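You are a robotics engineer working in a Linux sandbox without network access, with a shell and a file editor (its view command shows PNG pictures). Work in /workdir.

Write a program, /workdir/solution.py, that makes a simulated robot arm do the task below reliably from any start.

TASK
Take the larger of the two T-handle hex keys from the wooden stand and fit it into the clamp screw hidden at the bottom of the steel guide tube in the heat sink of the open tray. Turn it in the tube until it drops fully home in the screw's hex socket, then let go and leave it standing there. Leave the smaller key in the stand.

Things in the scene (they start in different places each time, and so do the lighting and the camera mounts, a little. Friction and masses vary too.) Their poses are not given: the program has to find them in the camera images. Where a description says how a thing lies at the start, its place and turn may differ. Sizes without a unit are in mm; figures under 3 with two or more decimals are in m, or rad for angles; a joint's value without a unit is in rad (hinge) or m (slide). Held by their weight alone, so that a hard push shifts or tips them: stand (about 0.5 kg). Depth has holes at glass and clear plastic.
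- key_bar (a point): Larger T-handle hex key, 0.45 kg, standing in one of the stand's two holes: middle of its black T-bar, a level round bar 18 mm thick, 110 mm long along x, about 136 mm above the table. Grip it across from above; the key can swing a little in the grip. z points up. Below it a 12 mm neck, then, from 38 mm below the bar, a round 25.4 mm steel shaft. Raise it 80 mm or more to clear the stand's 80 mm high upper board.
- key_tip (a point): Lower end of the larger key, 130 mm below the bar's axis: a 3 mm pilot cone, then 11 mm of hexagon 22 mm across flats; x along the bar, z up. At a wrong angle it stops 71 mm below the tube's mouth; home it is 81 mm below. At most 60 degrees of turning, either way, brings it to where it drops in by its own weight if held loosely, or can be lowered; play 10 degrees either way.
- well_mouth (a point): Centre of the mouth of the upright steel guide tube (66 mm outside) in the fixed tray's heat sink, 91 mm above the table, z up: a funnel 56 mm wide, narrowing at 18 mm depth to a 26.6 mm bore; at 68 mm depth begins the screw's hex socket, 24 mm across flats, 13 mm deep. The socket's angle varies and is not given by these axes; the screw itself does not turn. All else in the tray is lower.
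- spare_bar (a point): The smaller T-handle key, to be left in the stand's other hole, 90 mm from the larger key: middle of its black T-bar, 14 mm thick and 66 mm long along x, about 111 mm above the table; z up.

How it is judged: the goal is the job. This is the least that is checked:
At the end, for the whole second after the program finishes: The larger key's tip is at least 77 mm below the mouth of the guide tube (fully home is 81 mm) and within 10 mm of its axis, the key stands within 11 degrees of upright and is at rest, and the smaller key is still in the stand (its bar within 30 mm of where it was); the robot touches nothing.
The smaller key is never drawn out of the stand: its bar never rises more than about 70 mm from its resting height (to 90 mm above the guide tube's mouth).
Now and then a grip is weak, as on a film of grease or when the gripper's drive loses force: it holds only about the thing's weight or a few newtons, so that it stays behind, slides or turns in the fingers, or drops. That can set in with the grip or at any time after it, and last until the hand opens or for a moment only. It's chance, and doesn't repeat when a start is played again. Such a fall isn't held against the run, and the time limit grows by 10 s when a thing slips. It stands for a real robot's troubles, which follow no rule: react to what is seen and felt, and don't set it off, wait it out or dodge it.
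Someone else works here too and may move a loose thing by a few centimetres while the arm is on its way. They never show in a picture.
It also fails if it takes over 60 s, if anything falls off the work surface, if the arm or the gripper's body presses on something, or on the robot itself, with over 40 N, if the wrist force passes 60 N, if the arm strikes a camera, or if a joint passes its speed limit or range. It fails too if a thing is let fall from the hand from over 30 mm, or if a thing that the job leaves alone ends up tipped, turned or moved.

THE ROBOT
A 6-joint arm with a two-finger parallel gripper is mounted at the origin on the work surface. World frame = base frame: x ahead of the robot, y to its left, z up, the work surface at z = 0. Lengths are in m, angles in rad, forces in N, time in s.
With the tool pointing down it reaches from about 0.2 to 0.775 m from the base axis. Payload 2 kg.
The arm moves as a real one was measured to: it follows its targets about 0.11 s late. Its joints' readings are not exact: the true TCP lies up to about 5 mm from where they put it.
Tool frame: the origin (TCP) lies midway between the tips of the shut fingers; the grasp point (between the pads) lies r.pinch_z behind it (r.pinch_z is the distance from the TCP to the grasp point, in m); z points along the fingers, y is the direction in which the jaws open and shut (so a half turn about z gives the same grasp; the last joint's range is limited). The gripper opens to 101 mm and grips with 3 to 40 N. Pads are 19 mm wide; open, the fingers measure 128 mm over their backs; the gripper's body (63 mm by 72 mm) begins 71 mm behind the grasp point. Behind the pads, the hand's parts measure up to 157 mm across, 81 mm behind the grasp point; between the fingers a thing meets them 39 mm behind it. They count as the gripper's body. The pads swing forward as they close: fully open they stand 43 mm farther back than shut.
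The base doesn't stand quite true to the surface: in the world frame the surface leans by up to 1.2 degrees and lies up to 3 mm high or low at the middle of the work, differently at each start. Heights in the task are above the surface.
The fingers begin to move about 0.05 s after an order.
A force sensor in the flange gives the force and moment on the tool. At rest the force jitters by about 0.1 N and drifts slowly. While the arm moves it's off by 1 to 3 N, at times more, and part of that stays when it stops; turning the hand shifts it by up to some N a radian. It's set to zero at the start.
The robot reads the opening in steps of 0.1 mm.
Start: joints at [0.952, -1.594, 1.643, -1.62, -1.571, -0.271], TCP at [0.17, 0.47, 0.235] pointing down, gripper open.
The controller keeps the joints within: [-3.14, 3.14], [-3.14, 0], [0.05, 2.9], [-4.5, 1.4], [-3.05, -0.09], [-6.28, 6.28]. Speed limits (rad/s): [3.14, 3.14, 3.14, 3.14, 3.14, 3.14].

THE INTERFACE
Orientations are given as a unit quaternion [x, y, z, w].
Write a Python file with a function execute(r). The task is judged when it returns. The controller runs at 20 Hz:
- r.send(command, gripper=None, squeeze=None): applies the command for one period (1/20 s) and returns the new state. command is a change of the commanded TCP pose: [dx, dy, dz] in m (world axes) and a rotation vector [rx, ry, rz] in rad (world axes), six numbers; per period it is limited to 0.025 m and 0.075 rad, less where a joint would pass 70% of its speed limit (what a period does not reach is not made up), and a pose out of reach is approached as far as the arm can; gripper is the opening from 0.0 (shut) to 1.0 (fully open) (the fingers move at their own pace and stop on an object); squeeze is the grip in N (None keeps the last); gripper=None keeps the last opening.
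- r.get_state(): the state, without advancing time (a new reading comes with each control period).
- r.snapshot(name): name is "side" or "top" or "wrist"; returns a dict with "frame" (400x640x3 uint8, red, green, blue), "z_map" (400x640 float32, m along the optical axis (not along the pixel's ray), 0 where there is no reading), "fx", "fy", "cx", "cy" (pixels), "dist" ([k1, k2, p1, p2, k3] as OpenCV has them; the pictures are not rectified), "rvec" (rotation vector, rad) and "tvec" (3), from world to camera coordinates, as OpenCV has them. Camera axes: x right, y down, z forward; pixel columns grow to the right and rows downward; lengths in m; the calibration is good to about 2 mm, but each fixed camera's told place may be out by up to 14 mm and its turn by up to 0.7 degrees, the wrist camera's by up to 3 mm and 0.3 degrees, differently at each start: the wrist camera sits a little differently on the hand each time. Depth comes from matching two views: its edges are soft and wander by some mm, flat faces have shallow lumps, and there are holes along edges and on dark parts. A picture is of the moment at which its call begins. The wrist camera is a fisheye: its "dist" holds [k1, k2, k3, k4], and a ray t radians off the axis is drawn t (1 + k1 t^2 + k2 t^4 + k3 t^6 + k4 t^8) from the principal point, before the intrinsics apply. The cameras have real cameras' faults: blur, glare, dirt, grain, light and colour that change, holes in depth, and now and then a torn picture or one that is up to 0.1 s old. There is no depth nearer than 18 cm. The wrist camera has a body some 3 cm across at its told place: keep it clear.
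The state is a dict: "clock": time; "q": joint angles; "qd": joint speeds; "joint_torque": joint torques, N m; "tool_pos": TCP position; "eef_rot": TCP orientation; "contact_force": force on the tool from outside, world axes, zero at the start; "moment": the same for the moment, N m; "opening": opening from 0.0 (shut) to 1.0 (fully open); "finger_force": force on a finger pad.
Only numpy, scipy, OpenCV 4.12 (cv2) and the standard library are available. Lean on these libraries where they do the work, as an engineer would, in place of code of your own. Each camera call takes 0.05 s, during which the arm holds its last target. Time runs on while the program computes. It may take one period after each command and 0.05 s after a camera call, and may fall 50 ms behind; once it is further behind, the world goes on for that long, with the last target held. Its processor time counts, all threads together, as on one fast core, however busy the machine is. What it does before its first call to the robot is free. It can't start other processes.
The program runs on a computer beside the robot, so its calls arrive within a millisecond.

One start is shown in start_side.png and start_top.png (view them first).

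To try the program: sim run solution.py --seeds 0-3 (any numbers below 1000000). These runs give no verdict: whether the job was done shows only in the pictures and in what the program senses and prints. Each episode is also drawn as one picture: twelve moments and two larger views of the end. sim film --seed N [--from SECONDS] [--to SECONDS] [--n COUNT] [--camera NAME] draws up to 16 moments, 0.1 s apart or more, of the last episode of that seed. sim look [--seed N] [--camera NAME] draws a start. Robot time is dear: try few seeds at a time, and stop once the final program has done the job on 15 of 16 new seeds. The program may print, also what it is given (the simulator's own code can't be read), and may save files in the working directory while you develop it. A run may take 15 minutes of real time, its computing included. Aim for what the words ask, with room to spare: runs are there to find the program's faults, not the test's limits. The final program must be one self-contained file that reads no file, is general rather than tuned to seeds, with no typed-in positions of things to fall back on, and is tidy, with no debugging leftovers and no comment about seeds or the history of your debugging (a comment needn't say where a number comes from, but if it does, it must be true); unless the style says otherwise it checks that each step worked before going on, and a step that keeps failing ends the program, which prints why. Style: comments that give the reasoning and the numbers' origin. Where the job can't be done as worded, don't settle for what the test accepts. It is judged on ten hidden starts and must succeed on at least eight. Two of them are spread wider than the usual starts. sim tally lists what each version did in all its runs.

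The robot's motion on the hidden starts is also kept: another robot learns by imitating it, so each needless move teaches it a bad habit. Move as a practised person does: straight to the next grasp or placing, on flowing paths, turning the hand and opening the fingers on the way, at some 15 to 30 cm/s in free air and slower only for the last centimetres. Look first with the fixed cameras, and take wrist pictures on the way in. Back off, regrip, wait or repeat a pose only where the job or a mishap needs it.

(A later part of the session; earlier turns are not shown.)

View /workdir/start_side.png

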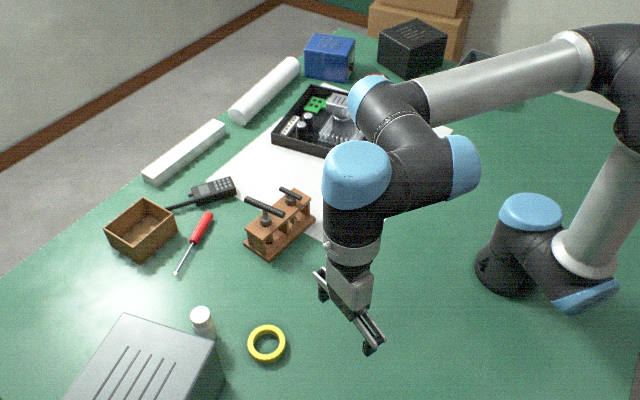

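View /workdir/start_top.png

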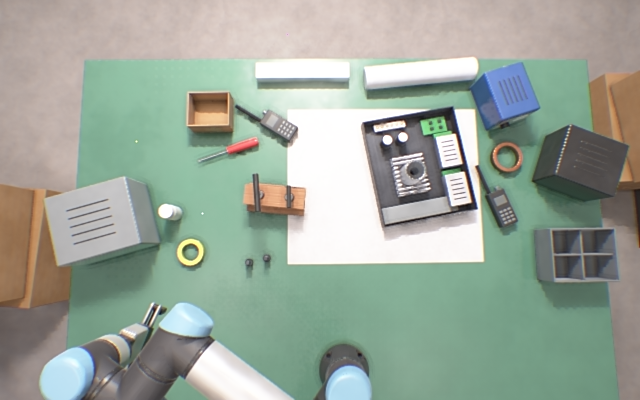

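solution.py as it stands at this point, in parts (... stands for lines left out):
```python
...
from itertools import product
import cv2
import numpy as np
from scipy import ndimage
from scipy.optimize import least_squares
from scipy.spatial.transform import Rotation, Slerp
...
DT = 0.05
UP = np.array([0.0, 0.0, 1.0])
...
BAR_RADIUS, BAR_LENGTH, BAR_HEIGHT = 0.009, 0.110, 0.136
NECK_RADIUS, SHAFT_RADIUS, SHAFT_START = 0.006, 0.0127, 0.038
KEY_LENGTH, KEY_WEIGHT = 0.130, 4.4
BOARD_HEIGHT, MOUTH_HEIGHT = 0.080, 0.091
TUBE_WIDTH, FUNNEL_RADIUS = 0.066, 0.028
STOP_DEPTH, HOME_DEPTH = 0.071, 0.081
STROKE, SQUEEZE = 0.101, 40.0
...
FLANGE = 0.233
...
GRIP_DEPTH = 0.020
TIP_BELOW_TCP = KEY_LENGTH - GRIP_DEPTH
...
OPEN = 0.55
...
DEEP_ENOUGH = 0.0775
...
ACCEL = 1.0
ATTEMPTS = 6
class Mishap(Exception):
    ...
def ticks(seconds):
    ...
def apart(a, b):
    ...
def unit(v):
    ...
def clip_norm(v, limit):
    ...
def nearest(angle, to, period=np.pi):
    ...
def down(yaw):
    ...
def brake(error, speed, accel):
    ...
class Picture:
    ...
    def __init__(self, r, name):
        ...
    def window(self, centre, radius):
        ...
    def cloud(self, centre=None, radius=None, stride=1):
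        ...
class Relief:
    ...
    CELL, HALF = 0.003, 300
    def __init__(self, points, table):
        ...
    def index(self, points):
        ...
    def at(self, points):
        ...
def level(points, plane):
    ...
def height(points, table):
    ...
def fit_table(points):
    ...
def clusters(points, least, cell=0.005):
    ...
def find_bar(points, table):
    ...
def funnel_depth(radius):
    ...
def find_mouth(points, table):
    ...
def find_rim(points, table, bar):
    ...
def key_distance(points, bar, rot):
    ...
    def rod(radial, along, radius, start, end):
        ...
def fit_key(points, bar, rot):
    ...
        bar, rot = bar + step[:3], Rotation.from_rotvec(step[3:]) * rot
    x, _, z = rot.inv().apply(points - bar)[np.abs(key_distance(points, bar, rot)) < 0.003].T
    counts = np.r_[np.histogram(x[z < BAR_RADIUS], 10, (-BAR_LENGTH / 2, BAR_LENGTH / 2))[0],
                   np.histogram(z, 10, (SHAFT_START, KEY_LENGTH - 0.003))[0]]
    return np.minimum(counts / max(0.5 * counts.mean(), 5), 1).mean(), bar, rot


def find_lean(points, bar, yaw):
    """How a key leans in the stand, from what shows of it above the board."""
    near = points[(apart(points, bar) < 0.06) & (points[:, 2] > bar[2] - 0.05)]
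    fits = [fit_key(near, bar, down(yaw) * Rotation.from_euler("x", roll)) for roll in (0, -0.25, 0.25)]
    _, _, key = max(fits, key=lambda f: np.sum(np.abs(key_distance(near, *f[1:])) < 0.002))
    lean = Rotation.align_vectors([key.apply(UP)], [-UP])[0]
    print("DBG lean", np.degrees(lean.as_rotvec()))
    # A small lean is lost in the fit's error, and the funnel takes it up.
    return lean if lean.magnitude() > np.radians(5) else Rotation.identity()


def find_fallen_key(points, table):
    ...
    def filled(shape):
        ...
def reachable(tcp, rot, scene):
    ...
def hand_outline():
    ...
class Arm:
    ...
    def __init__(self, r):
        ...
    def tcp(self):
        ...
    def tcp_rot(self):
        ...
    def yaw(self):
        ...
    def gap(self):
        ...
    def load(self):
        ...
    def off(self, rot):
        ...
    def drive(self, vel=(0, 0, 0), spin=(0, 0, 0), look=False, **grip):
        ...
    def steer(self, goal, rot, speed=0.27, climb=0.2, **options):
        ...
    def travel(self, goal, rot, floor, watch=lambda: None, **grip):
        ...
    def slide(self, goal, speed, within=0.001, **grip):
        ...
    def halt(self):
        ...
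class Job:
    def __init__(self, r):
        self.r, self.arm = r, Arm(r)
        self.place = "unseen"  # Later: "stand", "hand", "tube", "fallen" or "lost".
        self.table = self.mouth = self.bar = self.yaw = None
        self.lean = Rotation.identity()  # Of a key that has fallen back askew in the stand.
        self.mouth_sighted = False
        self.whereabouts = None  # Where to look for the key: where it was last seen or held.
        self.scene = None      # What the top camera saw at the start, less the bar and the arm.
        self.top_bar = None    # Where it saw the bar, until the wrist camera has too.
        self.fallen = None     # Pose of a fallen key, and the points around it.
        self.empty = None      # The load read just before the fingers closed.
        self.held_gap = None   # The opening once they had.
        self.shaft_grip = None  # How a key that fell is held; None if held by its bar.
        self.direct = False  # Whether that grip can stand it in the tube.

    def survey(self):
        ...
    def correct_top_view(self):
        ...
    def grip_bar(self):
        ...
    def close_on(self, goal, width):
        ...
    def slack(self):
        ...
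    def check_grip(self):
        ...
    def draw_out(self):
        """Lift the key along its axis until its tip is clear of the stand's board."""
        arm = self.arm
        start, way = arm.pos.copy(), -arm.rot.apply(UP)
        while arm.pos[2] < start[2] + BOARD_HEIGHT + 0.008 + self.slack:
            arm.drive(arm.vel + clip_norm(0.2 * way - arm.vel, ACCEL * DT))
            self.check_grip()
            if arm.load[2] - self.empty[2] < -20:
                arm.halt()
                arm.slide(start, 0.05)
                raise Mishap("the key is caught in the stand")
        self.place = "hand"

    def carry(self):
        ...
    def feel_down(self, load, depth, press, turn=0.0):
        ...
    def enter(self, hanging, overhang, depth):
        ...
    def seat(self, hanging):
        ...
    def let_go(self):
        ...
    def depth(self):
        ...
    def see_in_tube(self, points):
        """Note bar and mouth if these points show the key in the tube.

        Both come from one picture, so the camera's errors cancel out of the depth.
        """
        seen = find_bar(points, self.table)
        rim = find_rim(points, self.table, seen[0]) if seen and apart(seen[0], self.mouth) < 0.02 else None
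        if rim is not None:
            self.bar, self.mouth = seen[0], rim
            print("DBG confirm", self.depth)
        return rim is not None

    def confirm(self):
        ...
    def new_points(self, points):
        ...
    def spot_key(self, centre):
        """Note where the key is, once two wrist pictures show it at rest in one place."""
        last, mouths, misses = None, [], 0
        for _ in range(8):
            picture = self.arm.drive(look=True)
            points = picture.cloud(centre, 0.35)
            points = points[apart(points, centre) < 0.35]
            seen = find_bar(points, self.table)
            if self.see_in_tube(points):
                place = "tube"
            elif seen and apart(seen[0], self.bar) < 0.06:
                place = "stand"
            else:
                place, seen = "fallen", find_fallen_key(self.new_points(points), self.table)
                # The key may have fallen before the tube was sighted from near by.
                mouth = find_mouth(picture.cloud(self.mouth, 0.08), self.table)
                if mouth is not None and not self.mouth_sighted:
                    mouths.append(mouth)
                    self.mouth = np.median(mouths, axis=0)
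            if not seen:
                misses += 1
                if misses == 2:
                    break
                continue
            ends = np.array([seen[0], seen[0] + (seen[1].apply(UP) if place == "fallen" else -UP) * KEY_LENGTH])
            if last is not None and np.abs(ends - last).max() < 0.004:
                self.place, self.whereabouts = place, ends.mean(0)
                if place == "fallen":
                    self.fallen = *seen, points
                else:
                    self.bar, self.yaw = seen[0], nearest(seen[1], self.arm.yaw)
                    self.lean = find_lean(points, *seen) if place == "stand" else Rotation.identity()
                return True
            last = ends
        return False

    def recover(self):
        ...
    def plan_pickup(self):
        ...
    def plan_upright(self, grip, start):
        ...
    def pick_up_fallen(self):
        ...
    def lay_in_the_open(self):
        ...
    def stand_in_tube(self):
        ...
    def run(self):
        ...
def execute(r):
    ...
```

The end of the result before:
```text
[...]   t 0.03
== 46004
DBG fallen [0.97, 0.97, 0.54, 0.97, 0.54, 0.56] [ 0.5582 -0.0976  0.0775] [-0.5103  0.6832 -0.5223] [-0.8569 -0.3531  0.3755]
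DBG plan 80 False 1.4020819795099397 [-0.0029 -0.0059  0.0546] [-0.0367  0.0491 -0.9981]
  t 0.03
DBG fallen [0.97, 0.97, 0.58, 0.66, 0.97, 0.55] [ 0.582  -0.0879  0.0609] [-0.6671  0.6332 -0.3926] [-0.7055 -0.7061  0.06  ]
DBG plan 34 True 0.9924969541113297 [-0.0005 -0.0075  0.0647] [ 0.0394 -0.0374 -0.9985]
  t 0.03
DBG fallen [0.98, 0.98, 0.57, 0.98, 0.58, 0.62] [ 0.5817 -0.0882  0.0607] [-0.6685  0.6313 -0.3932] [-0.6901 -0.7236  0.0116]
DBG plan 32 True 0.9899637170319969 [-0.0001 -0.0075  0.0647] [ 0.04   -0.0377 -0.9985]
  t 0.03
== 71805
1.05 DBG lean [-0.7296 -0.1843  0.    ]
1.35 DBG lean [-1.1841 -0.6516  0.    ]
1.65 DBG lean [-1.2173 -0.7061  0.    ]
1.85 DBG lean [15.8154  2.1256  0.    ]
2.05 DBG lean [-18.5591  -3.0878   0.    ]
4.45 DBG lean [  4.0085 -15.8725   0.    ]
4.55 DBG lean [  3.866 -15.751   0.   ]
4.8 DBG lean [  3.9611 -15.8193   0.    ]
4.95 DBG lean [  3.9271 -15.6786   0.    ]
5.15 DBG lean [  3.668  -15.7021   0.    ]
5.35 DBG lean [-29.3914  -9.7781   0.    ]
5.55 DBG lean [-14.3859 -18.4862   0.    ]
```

```bash
cd /workdir; python3 - <<'E'
s=open('solution.py').read()
def rep(a,b):
    global s
    assert s.count(a)==1,(s.count(a),a)
    s=s.replace(a,b)
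i=s.index("def find_lean");j=s.index('    print("DBG lean"')
s=s[:i]+'''def find_lean(points, bar, yaw, hole):
    """How a key leans that has fallen back into the stand's hole at `hole`.

    The bar's slope gives the lean along it. It hides the shaft from above, so the
    lean across it comes from how far it is off the hole, less the hole's play.
    """
    _, _, key = fit_key(points[(apart(points, bar) < 0.06) & (points[:, 2] > bar[2] - 0.015)], bar, down(yaw))
    along, across = key.apply([1, 0, 0]), down(yaw).apply([0, 1, 0])
    aside = (hole - bar) @ across
    shaft = np.cross(along, across) + across * (aside - np.clip(aside, -0.004, 0.004)) / (bar[2] - hole[2])
    lean = Rotation.align_vectors([unit(shaft)], [-UP])[0]
'''+s[j:]
rep('''                    self.lean = find_lean(points, *seen) if place == "stand" else Rotation.identity()
''','''                    fell_back = place == "stand" and self.hole is not None
                    self.lean = find_lean(points, *seen, self.hole) if fell_back else Rotation.identity()
''')
rep('''-arm.rot.apply(UP)
''','''-arm.rot.apply(UP)
        self.hole = self.bar - (BAR_HEIGHT - BOARD_HEIGHT + 0.005) * way
''')
rep('''        self.lean = Rotation.identity()  #''','''        self.hole = None  # Where the key passed through the stand's board.
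        self.lean = Rotation.identity()  #''')
open('solution.py','w').write(s)
E
rm data/run* data/scene*; (cat solution.py wrap.py fault.py; echo "FRACS=[0.03,0.15,0.5,0.65,0.8,0.93,1.01]") > devf.py; sim run devf.py --seeds 20-22 > o2.txt; (cat solution.py wrap.py fault.py; echo "FRACS=[-0.08,0.45,0.55,0.65,0.72]") > devf.py; sim run devf.py --seeds 26-29 >>o2.txt;  grep -v -e "DBG bar" -e "DBG mouth" -e printed -e "DBG confirm" o2.txt | cut -c1-130
```

```text
seed 20: ran (19.69 s, 1.39 s of it while the program computed)
  peaks (forces smoothed over 0.04 s; joint_speed as a share of its limit): {'wrist_N': 5.48, 'joint_speed': 0.46}
    FAULT frac 0.15
    At 4.0 s: the key slipped out of the fingers.
    DBG fallen [0.73, 0.58, 0.42, 0.73, 0.63, 0.5] [0.3464 0.1156 0.0121] [ 0.9555  0.2951 -0.0047] [-0.2949  0.9544 -0.0467]
    DBG fallen [0.73, 0.73, 0.55, 0.73, 0.65, 0.41] [0.3459 0.1146 0.0123] [ 0.9519  0.3063 -0.0043] [-0.306   0.9503 -0.0573]
    DBG fallen [1.0, 1.0, 1.0, 0.57, 0.55, 0.61] [0.3469 0.1147 0.0117] [ 0.9519  0.3065 -0.0082] [-0.3062  0.949  -0.0745]
    DBG fallen [0.99, 0.99, 0.99, 0.58, 0.58, 0.57] [0.3469 0.1159 0.0114] [ 0.9542  0.299  -0.0049] [-0.2989  0.9531 -0.0469]
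    DBG plan 71 False 2.3089468841732788 [-0.0015 -0.0071  0.0534] [ 0.4662 -0.0889 -0.8802]
    DBG near 0.6734192037470726 [-0.     -0.0007 -0.0005] [-0.0093  0.0005  0.0113]
    The key is home, its tip 81 mm below the mouth.
    END 18.39 log 98065
seed 21: ran (12.0 s, 4.0 s of it while the program computed)
  peaks (forces smoothed over 0.04 s; joint_speed as a share of its limit): {'wrist_N': 8.76, 'joint_speed': 0.2}
    FAULT frac 0.8
    At 5.0 s: the key slipped out of the fingers.
    DBG fallen [0.28, 0.28, 0.28, 0.33, 0.28, 0.39] [ 0.5139 -0.0624  0.1418] [ 0.7677 -0.5676 -0.2972] [ 0.0134 -0.4495  0.8932]
    DBG fallen [0.93, 0.93, 0.93, 0.47, 0.46, 0.46] [ 0.4997 -0.1307  0.0315] [0.7039 0.1656 0.6907] [-0.5342  0.7643  0.3612]
    DBG fallen [0.97, 0.97, 0.54, 0.97, 0.53, 0.53] [ 0.6209 -0.1353  0.0314] [-0.5876  0.7777  0.2234] [-0.8085 -0.5534 -0.2002]
    DBG fallen [0.97, 0.97, 0.54, 0.55, 0.58, 0.97] [ 0.5862 -0.1555  0.0149] [ 0.0822  0.9965 -0.013 ] [-0.996   0.0817 -0.0366]
    DBG fallen [0.95, 0.95, 0.57, 0.58, 0.58, 0.95] [ 0.5868 -0.1553  0.0148] [ 0.0723  0.9973 -0.0094] [-0.9969  0.0719 -0.0312]
    At 6.9 s: there is no clear grip on the fallen key.
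    DBG fallen [0.98, 0.98, 0.56, 0.55, 0.98, 0.59] [ 0.5862 -0.1555  0.0146] [ 0.0771  0.997  -0.0052] [-0.9961  0.0768 -0.0437]
    DBG fallen [0.98, 0.98, 0.55, 0.55, 0.55, 0.98] [ 0.5865 -0.1554  0.0149] [ 0.0772  0.9969 -0.0117] [-0.9963  0.0767 -0.0384]
    At 7.8 s: there is no clear grip on the fallen key.
    DBG fallen [0.98, 0.98, 0.56, 0.57, 0.6, 0.58] [ 0.5865 -0.1553  0.0146] [ 0.0767  0.997  -0.0075] [-0.9966  0.0764 -0.0315]
    DBG fallen [0.97, 0.97, 0.56, 0.56, 0.59, 0.97] [ 0.5865 -0.1557  0.0149] [ 0.0742  0.9972 -0.0102] [-0.9966  0.0738 -0.0375]
    At 8.7 s: there is no clear grip on the fallen key.
    DBG fallen [0.98, 0.98, 0.56, 0.57, 0.58, 0.98] [ 0.5867 -0.1556  0.0151] [ 0.0719  0.9973 -0.0124] [-0.9966  0.0713 -0.0412]
    DBG fallen [0.98, 0.98, 0.54, 0.98, 0.56, 0.54] [ 0.5865 -0.1554  0.0146] [ 0.0758  0.9971 -0.0066] [-0.9967  0.0756 -0.0286]
    At 9.5 s: there is no clear grip on the fallen key.
    DBG fallen [0.98, 0.98, 0.57, 0.59, 0.55, 0.98] [ 0.5864 -0.1554  0.0148] [ 0.0754  0.9971 -0.0075] [-0.9966  0.075  -0.0348]
    DBG fallen [0.97, 0.97, 0.57, 0.97, 0.55, 0.57] [ 0.5866 -0.1554  0.0147] [ 0.0776  0.997  -0.008 ] [-0.9964  0.0773 -0.0347]
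    At 10.3 s: there is no clear grip on the fallen key.
    Giving up after 6 attempts.
    END 10.7 log 12921
seed 22: ran (31.43 s, 1.88 s of it while the program computed)
  peaks (forces smoothed over 0.04 s; joint_speed as a share of its limit): {'wrist_N': 23.63, 'joint_speed': 0.57}
    FAULT frac 0.8
    At 4.8 s: the key slipped out of the fingers.
    DBG fallen [0.0, 0.0, 0.0, 0.0, 0.0, 0.0] [ 0.286  -0.51    0.0077] [ 1.      0.     -0.0068] [0. 1. 0.]
    DBG fallen [0.93, 0.55, 0.48, 0.44, 0.48, 0.88] [ 0.6179 -0.191   0.0342] [-0.2748  0.4597  0.8445] [-0.9254  0.1121 -0.3622]
    DBG fallen [1.0, 1.0, 0.51, 1.0, 0.51, 0.58] [ 0.6294 -0.1928  0.0072] [0.1268 0.8829 0.4522] [-0.9903  0.139   0.0063]
    DBG fallen [0.98, 0.98, 0.5, 0.98, 0.54, 0.63] [ 0.6294 -0.193   0.0071] [0.125  0.8835 0.4514] [-0.991   0.1334  0.0134]
    DBG plan 42 True 1.5788831805059071 [-0.0001 -0.0075  0.0713] [ 0.0167  0.1178 -0.9929]
    DBG near 0.9850855745721272 [-0.0005  0.0014  0.0005] [ 0.0006 -0.001  -0.0053]
    At 16.6 s: the key had to be laid down for a better grip.
    DBG fallen [1.0, 1.0, 1.0, 0.53, 0.54, 0.55] [ 0.2306 -0.3312  0.0128] [ 0.7172  0.6967 -0.0102] [-0.6965  0.7164 -0.0406]
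    DBG fallen [1.0, 1.0, 1.0, 0.55, 0.57, 0.55] [ 0.2312 -0.3313  0.0128] [ 0.7141  0.7    -0.0072] [-0.6995  0.7132 -0.0441]
    DBG plan 29 False 0.8294991347604836 [ 0.0003 -0.0072  0.0534] [ 0.2972  0.2913 -0.9093]
    DBG near 0.942991533396049 [0.0009 0.0005 0.0011] [-0.0078 -0.0073  0.0041]
    The key is home, its tip 81 mm below the mouth.
    END 30.08 log 57051
seed 20 drawn, picture: /workdir/pics/film_48_20.png
seed 21 drawn, picture: /workdir/pics/film_48_21.png
seed 22 drawn, picture: /workdir/pics/film_48_22.png
3 run
seed 26: stopped at 10.18 s: the force at the wrist passed 60 N (10.18 s, 1.03 s of it while the program computed)
  peaks (forces smoothed over 0.04 s; joint_speed as a share of its limit): {'wrist_N': 63.5, 'joint_speed': 0.45}
    FAULT frac 0.72
    At 5.0 s: the key slipped out of the fingers.
    DBG fallen [0.97, 0.97, 0.54, 0.97, 0.56, 0.53] [ 0.558  -0.0976  0.0776] [-0.506   0.683  -0.5268] [-0.8594 -0.3474  0.3751]
    DBG fallen [0.98, 0.98, 0.59, 0.98, 0.7, 0.56] [ 0.582  -0.0877  0.0606] [-0.6711  0.6294 -0.3918] [-0.6963 -0.7166  0.0414]
    DBG fallen [0.97, 0.97, 0.97, 0.58, 0.66, 0.54] [ 0.5818 -0.0882  0.0606] [-0.6684  0.6323 -0.3917] [-0.691  -0.7228  0.0125]
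    DBG plan 32 True 0.9907208430984676 [-0.0001 -0.0075  0.0647] [ 0.0388 -0.0367 -0.9986]
    DBG near 0.9240500240500241 [ 0.0007  0.0005 -0.0002] [ 0.0017 -0.0004  0.0007]
seed 27: ran (20.61 s, 1.41 s of it while the program computed)
  peaks (forces smoothed over 0.04 s; joint_speed as a share of its limit): {'wrist_N': 9.84, 'joint_speed': 0.51}
    FAULT frac -0.08
    At 3.5 s: the key slipped out of the fingers.
    DBG fallen [0.25, 0.25, 0.35, 0.32, 0.2, 0.25] [0.4396 0.2088 0.0735] [ 0.3973  0.0152 -0.9176] [-0.0313  0.9995  0.003 ]
    DBG fallen [0.25, 0.33, 0.31, 0.31, 0.31, 0.3] [0.4476 0.207  0.0102] [-0.7242  0.6892 -0.0226] [-0.6816 -0.7105  0.1751]
    DBG fallen [0.9, 0.6, 0.58, 0.9, 0.6, 0.58] [0.3635 0.3566 0.0136] [-0.2236 -0.9746 -0.007 ] [ 0.9721 -0.2236  0.0703]
    DBG fallen [0.9, 0.65, 0.64, 0.9, 0.6, 0.58] [0.364 0.357 0.014] [-0.2292 -0.9733 -0.0111] [ 0.9708 -0.2295  0.0699]
    DBG plan 27 False 1.8618206949672746 [-0.0005 -0.0072  0.0534] [-0.0946 -0.4015 -0.911 ]
    DBG near 0.5555555555555556 [-0.0008  0.0023  0.0014] [ 0.007   0.0042 -0.0046]
    The key is home, its tip 81 mm below the mouth.
    END 19.31 log 39595
seed 28: ran (19.24 s, 1.14 s of it while the program computed)
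  peaks (forces smoothed over 0.04 s; joint_speed as a share of its limit): {'wrist_N': 11.92, 'joint_speed': 0.68}
    FAULT frac -0.08
    At 3.8 s: the key slipped out of the fingers.
    DBG fallen [0.52, 0.76, 0.76, 0.56, 0.45, 0.55] [0.5969 0.4374 0.0106] [ 0.2672 -0.9567  0.1152] [ 0.9629  0.2603 -0.0718]
    DBG fallen [0.88, 0.58, 0.6, 0.63, 0.62, 0.62] [0.5772 0.4163 0.0127] [-0.5181  0.8553 -0.0053] [-0.8534 -0.5166  0.0691]
    DBG fallen [0.86, 0.57, 0.6, 0.62, 0.6, 0.6] [0.5772 0.4162 0.0126] [-0.5147  0.8573 -0.0026] [-0.8552 -0.5133  0.0716]
    DBG plan 14 False 1.9311074518268263 [-0.0005 -0.0072  0.0534] [-0.2163  0.3603 -0.9074]
    DBG near 0.5566572237960339 [ 0.0003 -0.0013  0.0006] [-0.0044 -0.0086  0.0032]
    The key is home, its tip 81 mm below the mouth.
    END 17.94 log 71805
seed 29: ran (39.53 s, 13.58 s of it while the program computed)
  peaks (forces smoothed over 0.04 s; joint_speed as a share of its limit): {'wrist_N': 5.63, 'joint_speed': 0.23}
    FAULT frac 0.55
    At 5.0 s: the key slipped out of the fingers.
    DBG fallen [0.67, 0.65, 0.55, 0.71, 0.63, 0.49] [ 0.4697 -0.1373  0.0687] [ 0.7364  0.5296 -0.421 ] [-0.1447  0.7313  0.6666]
    DBG fallen [0.7, 0.5, 0.69, 0.51, 0.73, 0.71] [ 0.5073 -0.0879  0.0216] [ 0.0633 -0.9948  0.0794] [0.9976 0.0653 0.0241]
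    DBG fallen [0.53, 0.58, 0.57, 0.57, 0.47, 0.54] [0.5549 0.0993 0.0777] [-0.2399  0.9607 -0.1397] [-0.9552 -0.2593 -0.1428]
    DBG fallen [0.59, 0.51, 0.55, 0.51, 0.45, 0.56] [0.5309 0.134  0.0711] [ 0.7807 -0.1597 -0.6041] [ 0.1951  0.9808 -0.0072]
    DBG fallen [0.35, 0.46, 0.48, 0.53, 0.52, 0.41] [0.5298 0.1363 0.0716] [ 0.9834 -0.1806  0.0185] [ 0.1808  0.9835 -0.0078]
    DBG fallen [0.4, 0.6, 0.38, 0.54, 0.49, 0.49] [0.5133 0.1389 0.0058] [ 0.6736 -0.123   0.7288] [ 0.1896  0.9818 -0.0096]
    DBG fallen [0.37, 0.51, 0.42, 0.45, 0.46, 0.57] [0.5318 0.1334 0.0706] [ 0.6185 -0.1331 -0.7744] [0.2106 0.9776 0.0001]
    DBG fallen [0.49, 0.47, 0.57, 0.47, 0.4, 0.42] [0.5316 0.1333 0.0702] [ 0.625  -0.1398 -0.768 ] [ 0.2058  0.9785 -0.0107]
    At 11.6 s: the key is nowhere to be seen.
    DBG fallen [0.36, 0.57, 0.47, 0.47, 0.49, 0.48] [0.5316 0.1333 0.0704] [ 0.6178 -0.1371 -0.7743] [ 0.204   0.9789 -0.0105]
    DBG fallen [0.45, 0.5, 0.56, 0.45, 0.36, 0.39] [0.5319 0.1346 0.0705] [ 0.7958 -0.1637 -0.583 ] [ 0.1911  0.9815 -0.0148]
    DBG fallen [0.53, 0.55, 0.52, 0.53, 0.39, 0.51] [0.5635 0.1015 0.0798] [-0.2835  0.9481 -0.1438] [-0.936  -0.3062 -0.1737]
    DBG fallen [0.52, 0.51, 0.59, 0.53, 0.37, 0.5] [0.531  0.134  0.0713] [ 0.7764 -0.1674 -0.6076] [ 0.2056  0.9786 -0.0069]
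    DBG fallen [0.39, 0.53, 0.46, 0.51, 0.53, 0.53] [0.531  0.1364 0.072 ] [ 0.7651 -0.1573 -0.6244] [ 0.1968  0.9804 -0.0059]
    DBG fallen [0.37, 0.48, 0.55, 0.56, 0.53, 0.51] [0.552  0.0994 0.0798] [-0.1836  0.9729 -0.1409] [-0.9542 -0.2108 -0.2123]
    DBG fallen [0.43, 0.28, 0.37, 0.56, 0.5, 0.3] [0.5318 0.1339 0.0704] [ 0.6218 -0.1269 -0.7728] [ 0.1961  0.9806 -0.0033]
    DBG fallen [0.57, 0.46, 0.49, 0.49, 0.31, 0.53] [0.5318 0.1334 0.0704] [ 0.6241 -0.1321 -0.7701] [ 0.193   0.9811 -0.0118]
    At 18.1 s: the key is nowhere to be seen.
    DBG fallen [0.48, 0.37, 0.45, 0.4, 0.54, 0.49] [0.532  0.1339 0.0706] [ 0.7955 -0.1596 -0.5846] [ 0.1939  0.981  -0.0041]
    DBG fallen [0.57, 0.36, 0.5, 0.45, 0.45, 0.47] [0.5315 0.1335 0.0703] [ 0.6196 -0.13   -0.7741] [ 0.1944  0.9809 -0.0091]
    DBG fallen [0.51, 0.52, 0.6, 0.66, 0.53, 0.48] [ 0.4256 -0.0998  0.033 ] [ 0.9814  0.1355 -0.1358] [-0.1288  0.99    0.057 ]
    DBG fallen [0.52, 0.44, 0.6, 0.51, 0.51, 0.41] [0.5306 0.1332 0.0715] [ 0.7721 -0.1562 -0.6161] [ 0.189   0.9819 -0.0121]
    DBG fallen [0.4, 0.39, 0.57, 0.53, 0.47, 0.32] [0.5297 0.1352 0.0719] [ 0.9823 -0.1861  0.0233] [ 0.1862  0.9825 -0.0041]
    DBG fallen [0.36, 0.5, 0.47, 0.5, 0.56, 0.51] [0.513  0.1399 0.0049] [ 0.9799 -0.1907  0.0586] [ 0.1917  0.9814 -0.012 ]
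    DBG fallen [0.34, 0.58, 0.5, 0.44, 0.42, 0.38] [0.5322 0.1334 0.0706] [ 0.6093 -0.1318 -0.7819] [ 0.1884  0.9819 -0.0186]
    DBG fallen [0.59, 0.5, 0.57, 0.42, 0.45, 0.49] [0.5531 0.1008 0.0733] [-0.2698  0.9596 -0.0804] [-0.96   -0.2746 -0.0556]
    At 24.6 s: the key is nowhere to be seen.
    DBG fallen [0.48, 0.48, 0.57, 0.45, 0.41, 0.5] [0.5315 0.1335 0.0704] [ 0.6245 -0.1279 -0.7705] [ 0.1969  0.9804 -0.0031]
    DBG fallen [0.35, 0.51, 0.46, 0.53, 0.51, 0.38] [0.532  0.1341 0.0704] [ 0.6256 -0.1261 -0.7699] [ 0.1868  0.9823 -0.0091]
    DBG fallen [0.51, 0.51, 0.52, 0.59, 0.4, 0.52] [0.5303 0.1346 0.0708] [ 0.9804 -0.1945 -0.031 ] [ 0.1945  0.9809 -0.0026]
    DBG fallen [0.52, 0.51, 0.59, 0.51, 0.5, 0.52] [0.5309 0.1341 0.071 ] [ 0.7762 -0.1589 -0.6102] [ 0.1936  0.981  -0.0092]
    DBG fallen [0.51, 0.36, 0.52, 0.55, 0.33, 0.53] [0.5503 0.1311 0.0717] [-0.5721 -0.5698 -0.5899] [ 0.7204 -0.693  -0.0292]
    DBG fallen [0.37, 0.55, 0.56, 0.61, 0.49, 0.53] [0.5521 0.1306 0.0723] [-0.5867 -0.559  -0.586 ] [ 0.7055 -0.708  -0.031 ]
    DBG fallen [0.33, 0.48, 0.46, 0.56, 0.4, 0.49] [0.5313 0.1338 0.0704] [ 0.6209 -0.1212 -0.7744] [ 0.1768  0.9842 -0.0123]
    DBG fallen [0.37, 0.48, 0.39, 0.45, 0.56, 0.49] [0.532  0.1336 0.0703] [ 0.6162 -0.1305 -0.7767] [ 0.1925  0.9812 -0.0122]
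    At 31.2 s: the key is nowhere to be seen.
    DBG fallen [0.49, 0.36, 0.46, 0.56, 0.5, 0.41] [0.532  0.1335 0.0709] [ 0.7942 -0.1543 -0.5878] [0.1925 0.9813 0.0025]
    DBG fallen [0.45, 0.47, 0.48, 0.56, 0.44, 0.41] [0.5321 0.1338 0.0707] [ 0.7914 -0.1661 -0.5883] [ 0.1963  0.9805 -0.0128]
    DBG fallen [0.51, 0.5, 0.61, 0.47, 0.51, 0.4] [0.5303 0.1337 0.0711] [ 0.784  -0.1615 -0.5993] [ 0.193   0.9811 -0.0119]
    DBG fallen [0.51, 0.59, 0.61, 0.68, 0.39, 0.48] [ 0.4248 -0.097   0.0349] [ 0.9819  0.119  -0.1472] [-0.1257  0.9914 -0.0373]
    DBG fallen [0.37, 0.51, 0.38, 0.53, 0.54, 0.51] [0.5454 0.1337 0.0719] [-0.5075 -0.6256 -0.5925] [ 0.7854 -0.6187 -0.0196]
    DBG fallen [0.56, 0.35, 0.46, 0.43, 0.55, 0.55] [ 0.5002 -0.0906  0.0262] [ 0.9615  0.2394 -0.1351] [-0.2465  0.9684 -0.0386]
    DBG fallen [0.56, 0.48, 0.46, 0.56, 0.41, 0.48] [0.5316 0.1338 0.0705] [ 0.7954 -0.157  -0.5854] [ 0.1839  0.9828 -0.0136]
    DBG fallen [0.38, 0.57, 0.49, 0.53, 0.45, 0.44] [0.532  0.1333 0.0703] [ 0.6105 -0.1284 -0.7816] [ 0.1907  0.9816 -0.0123]
    At 37.8 s: the key is nowhere to be seen.
    Giving up after 6 attempts.
    END 38.12 log 42842
seed 26 drawn, picture: /workdir/pics/film_52_26.png
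seed 27 drawn, picture: /workdir/pics/film_52_27.png
seed 28 drawn, picture: /workdir/pics/film_52_28.png
seed 29 drawn, picture: /workdir/pics/film_52_29.png
4 run
```

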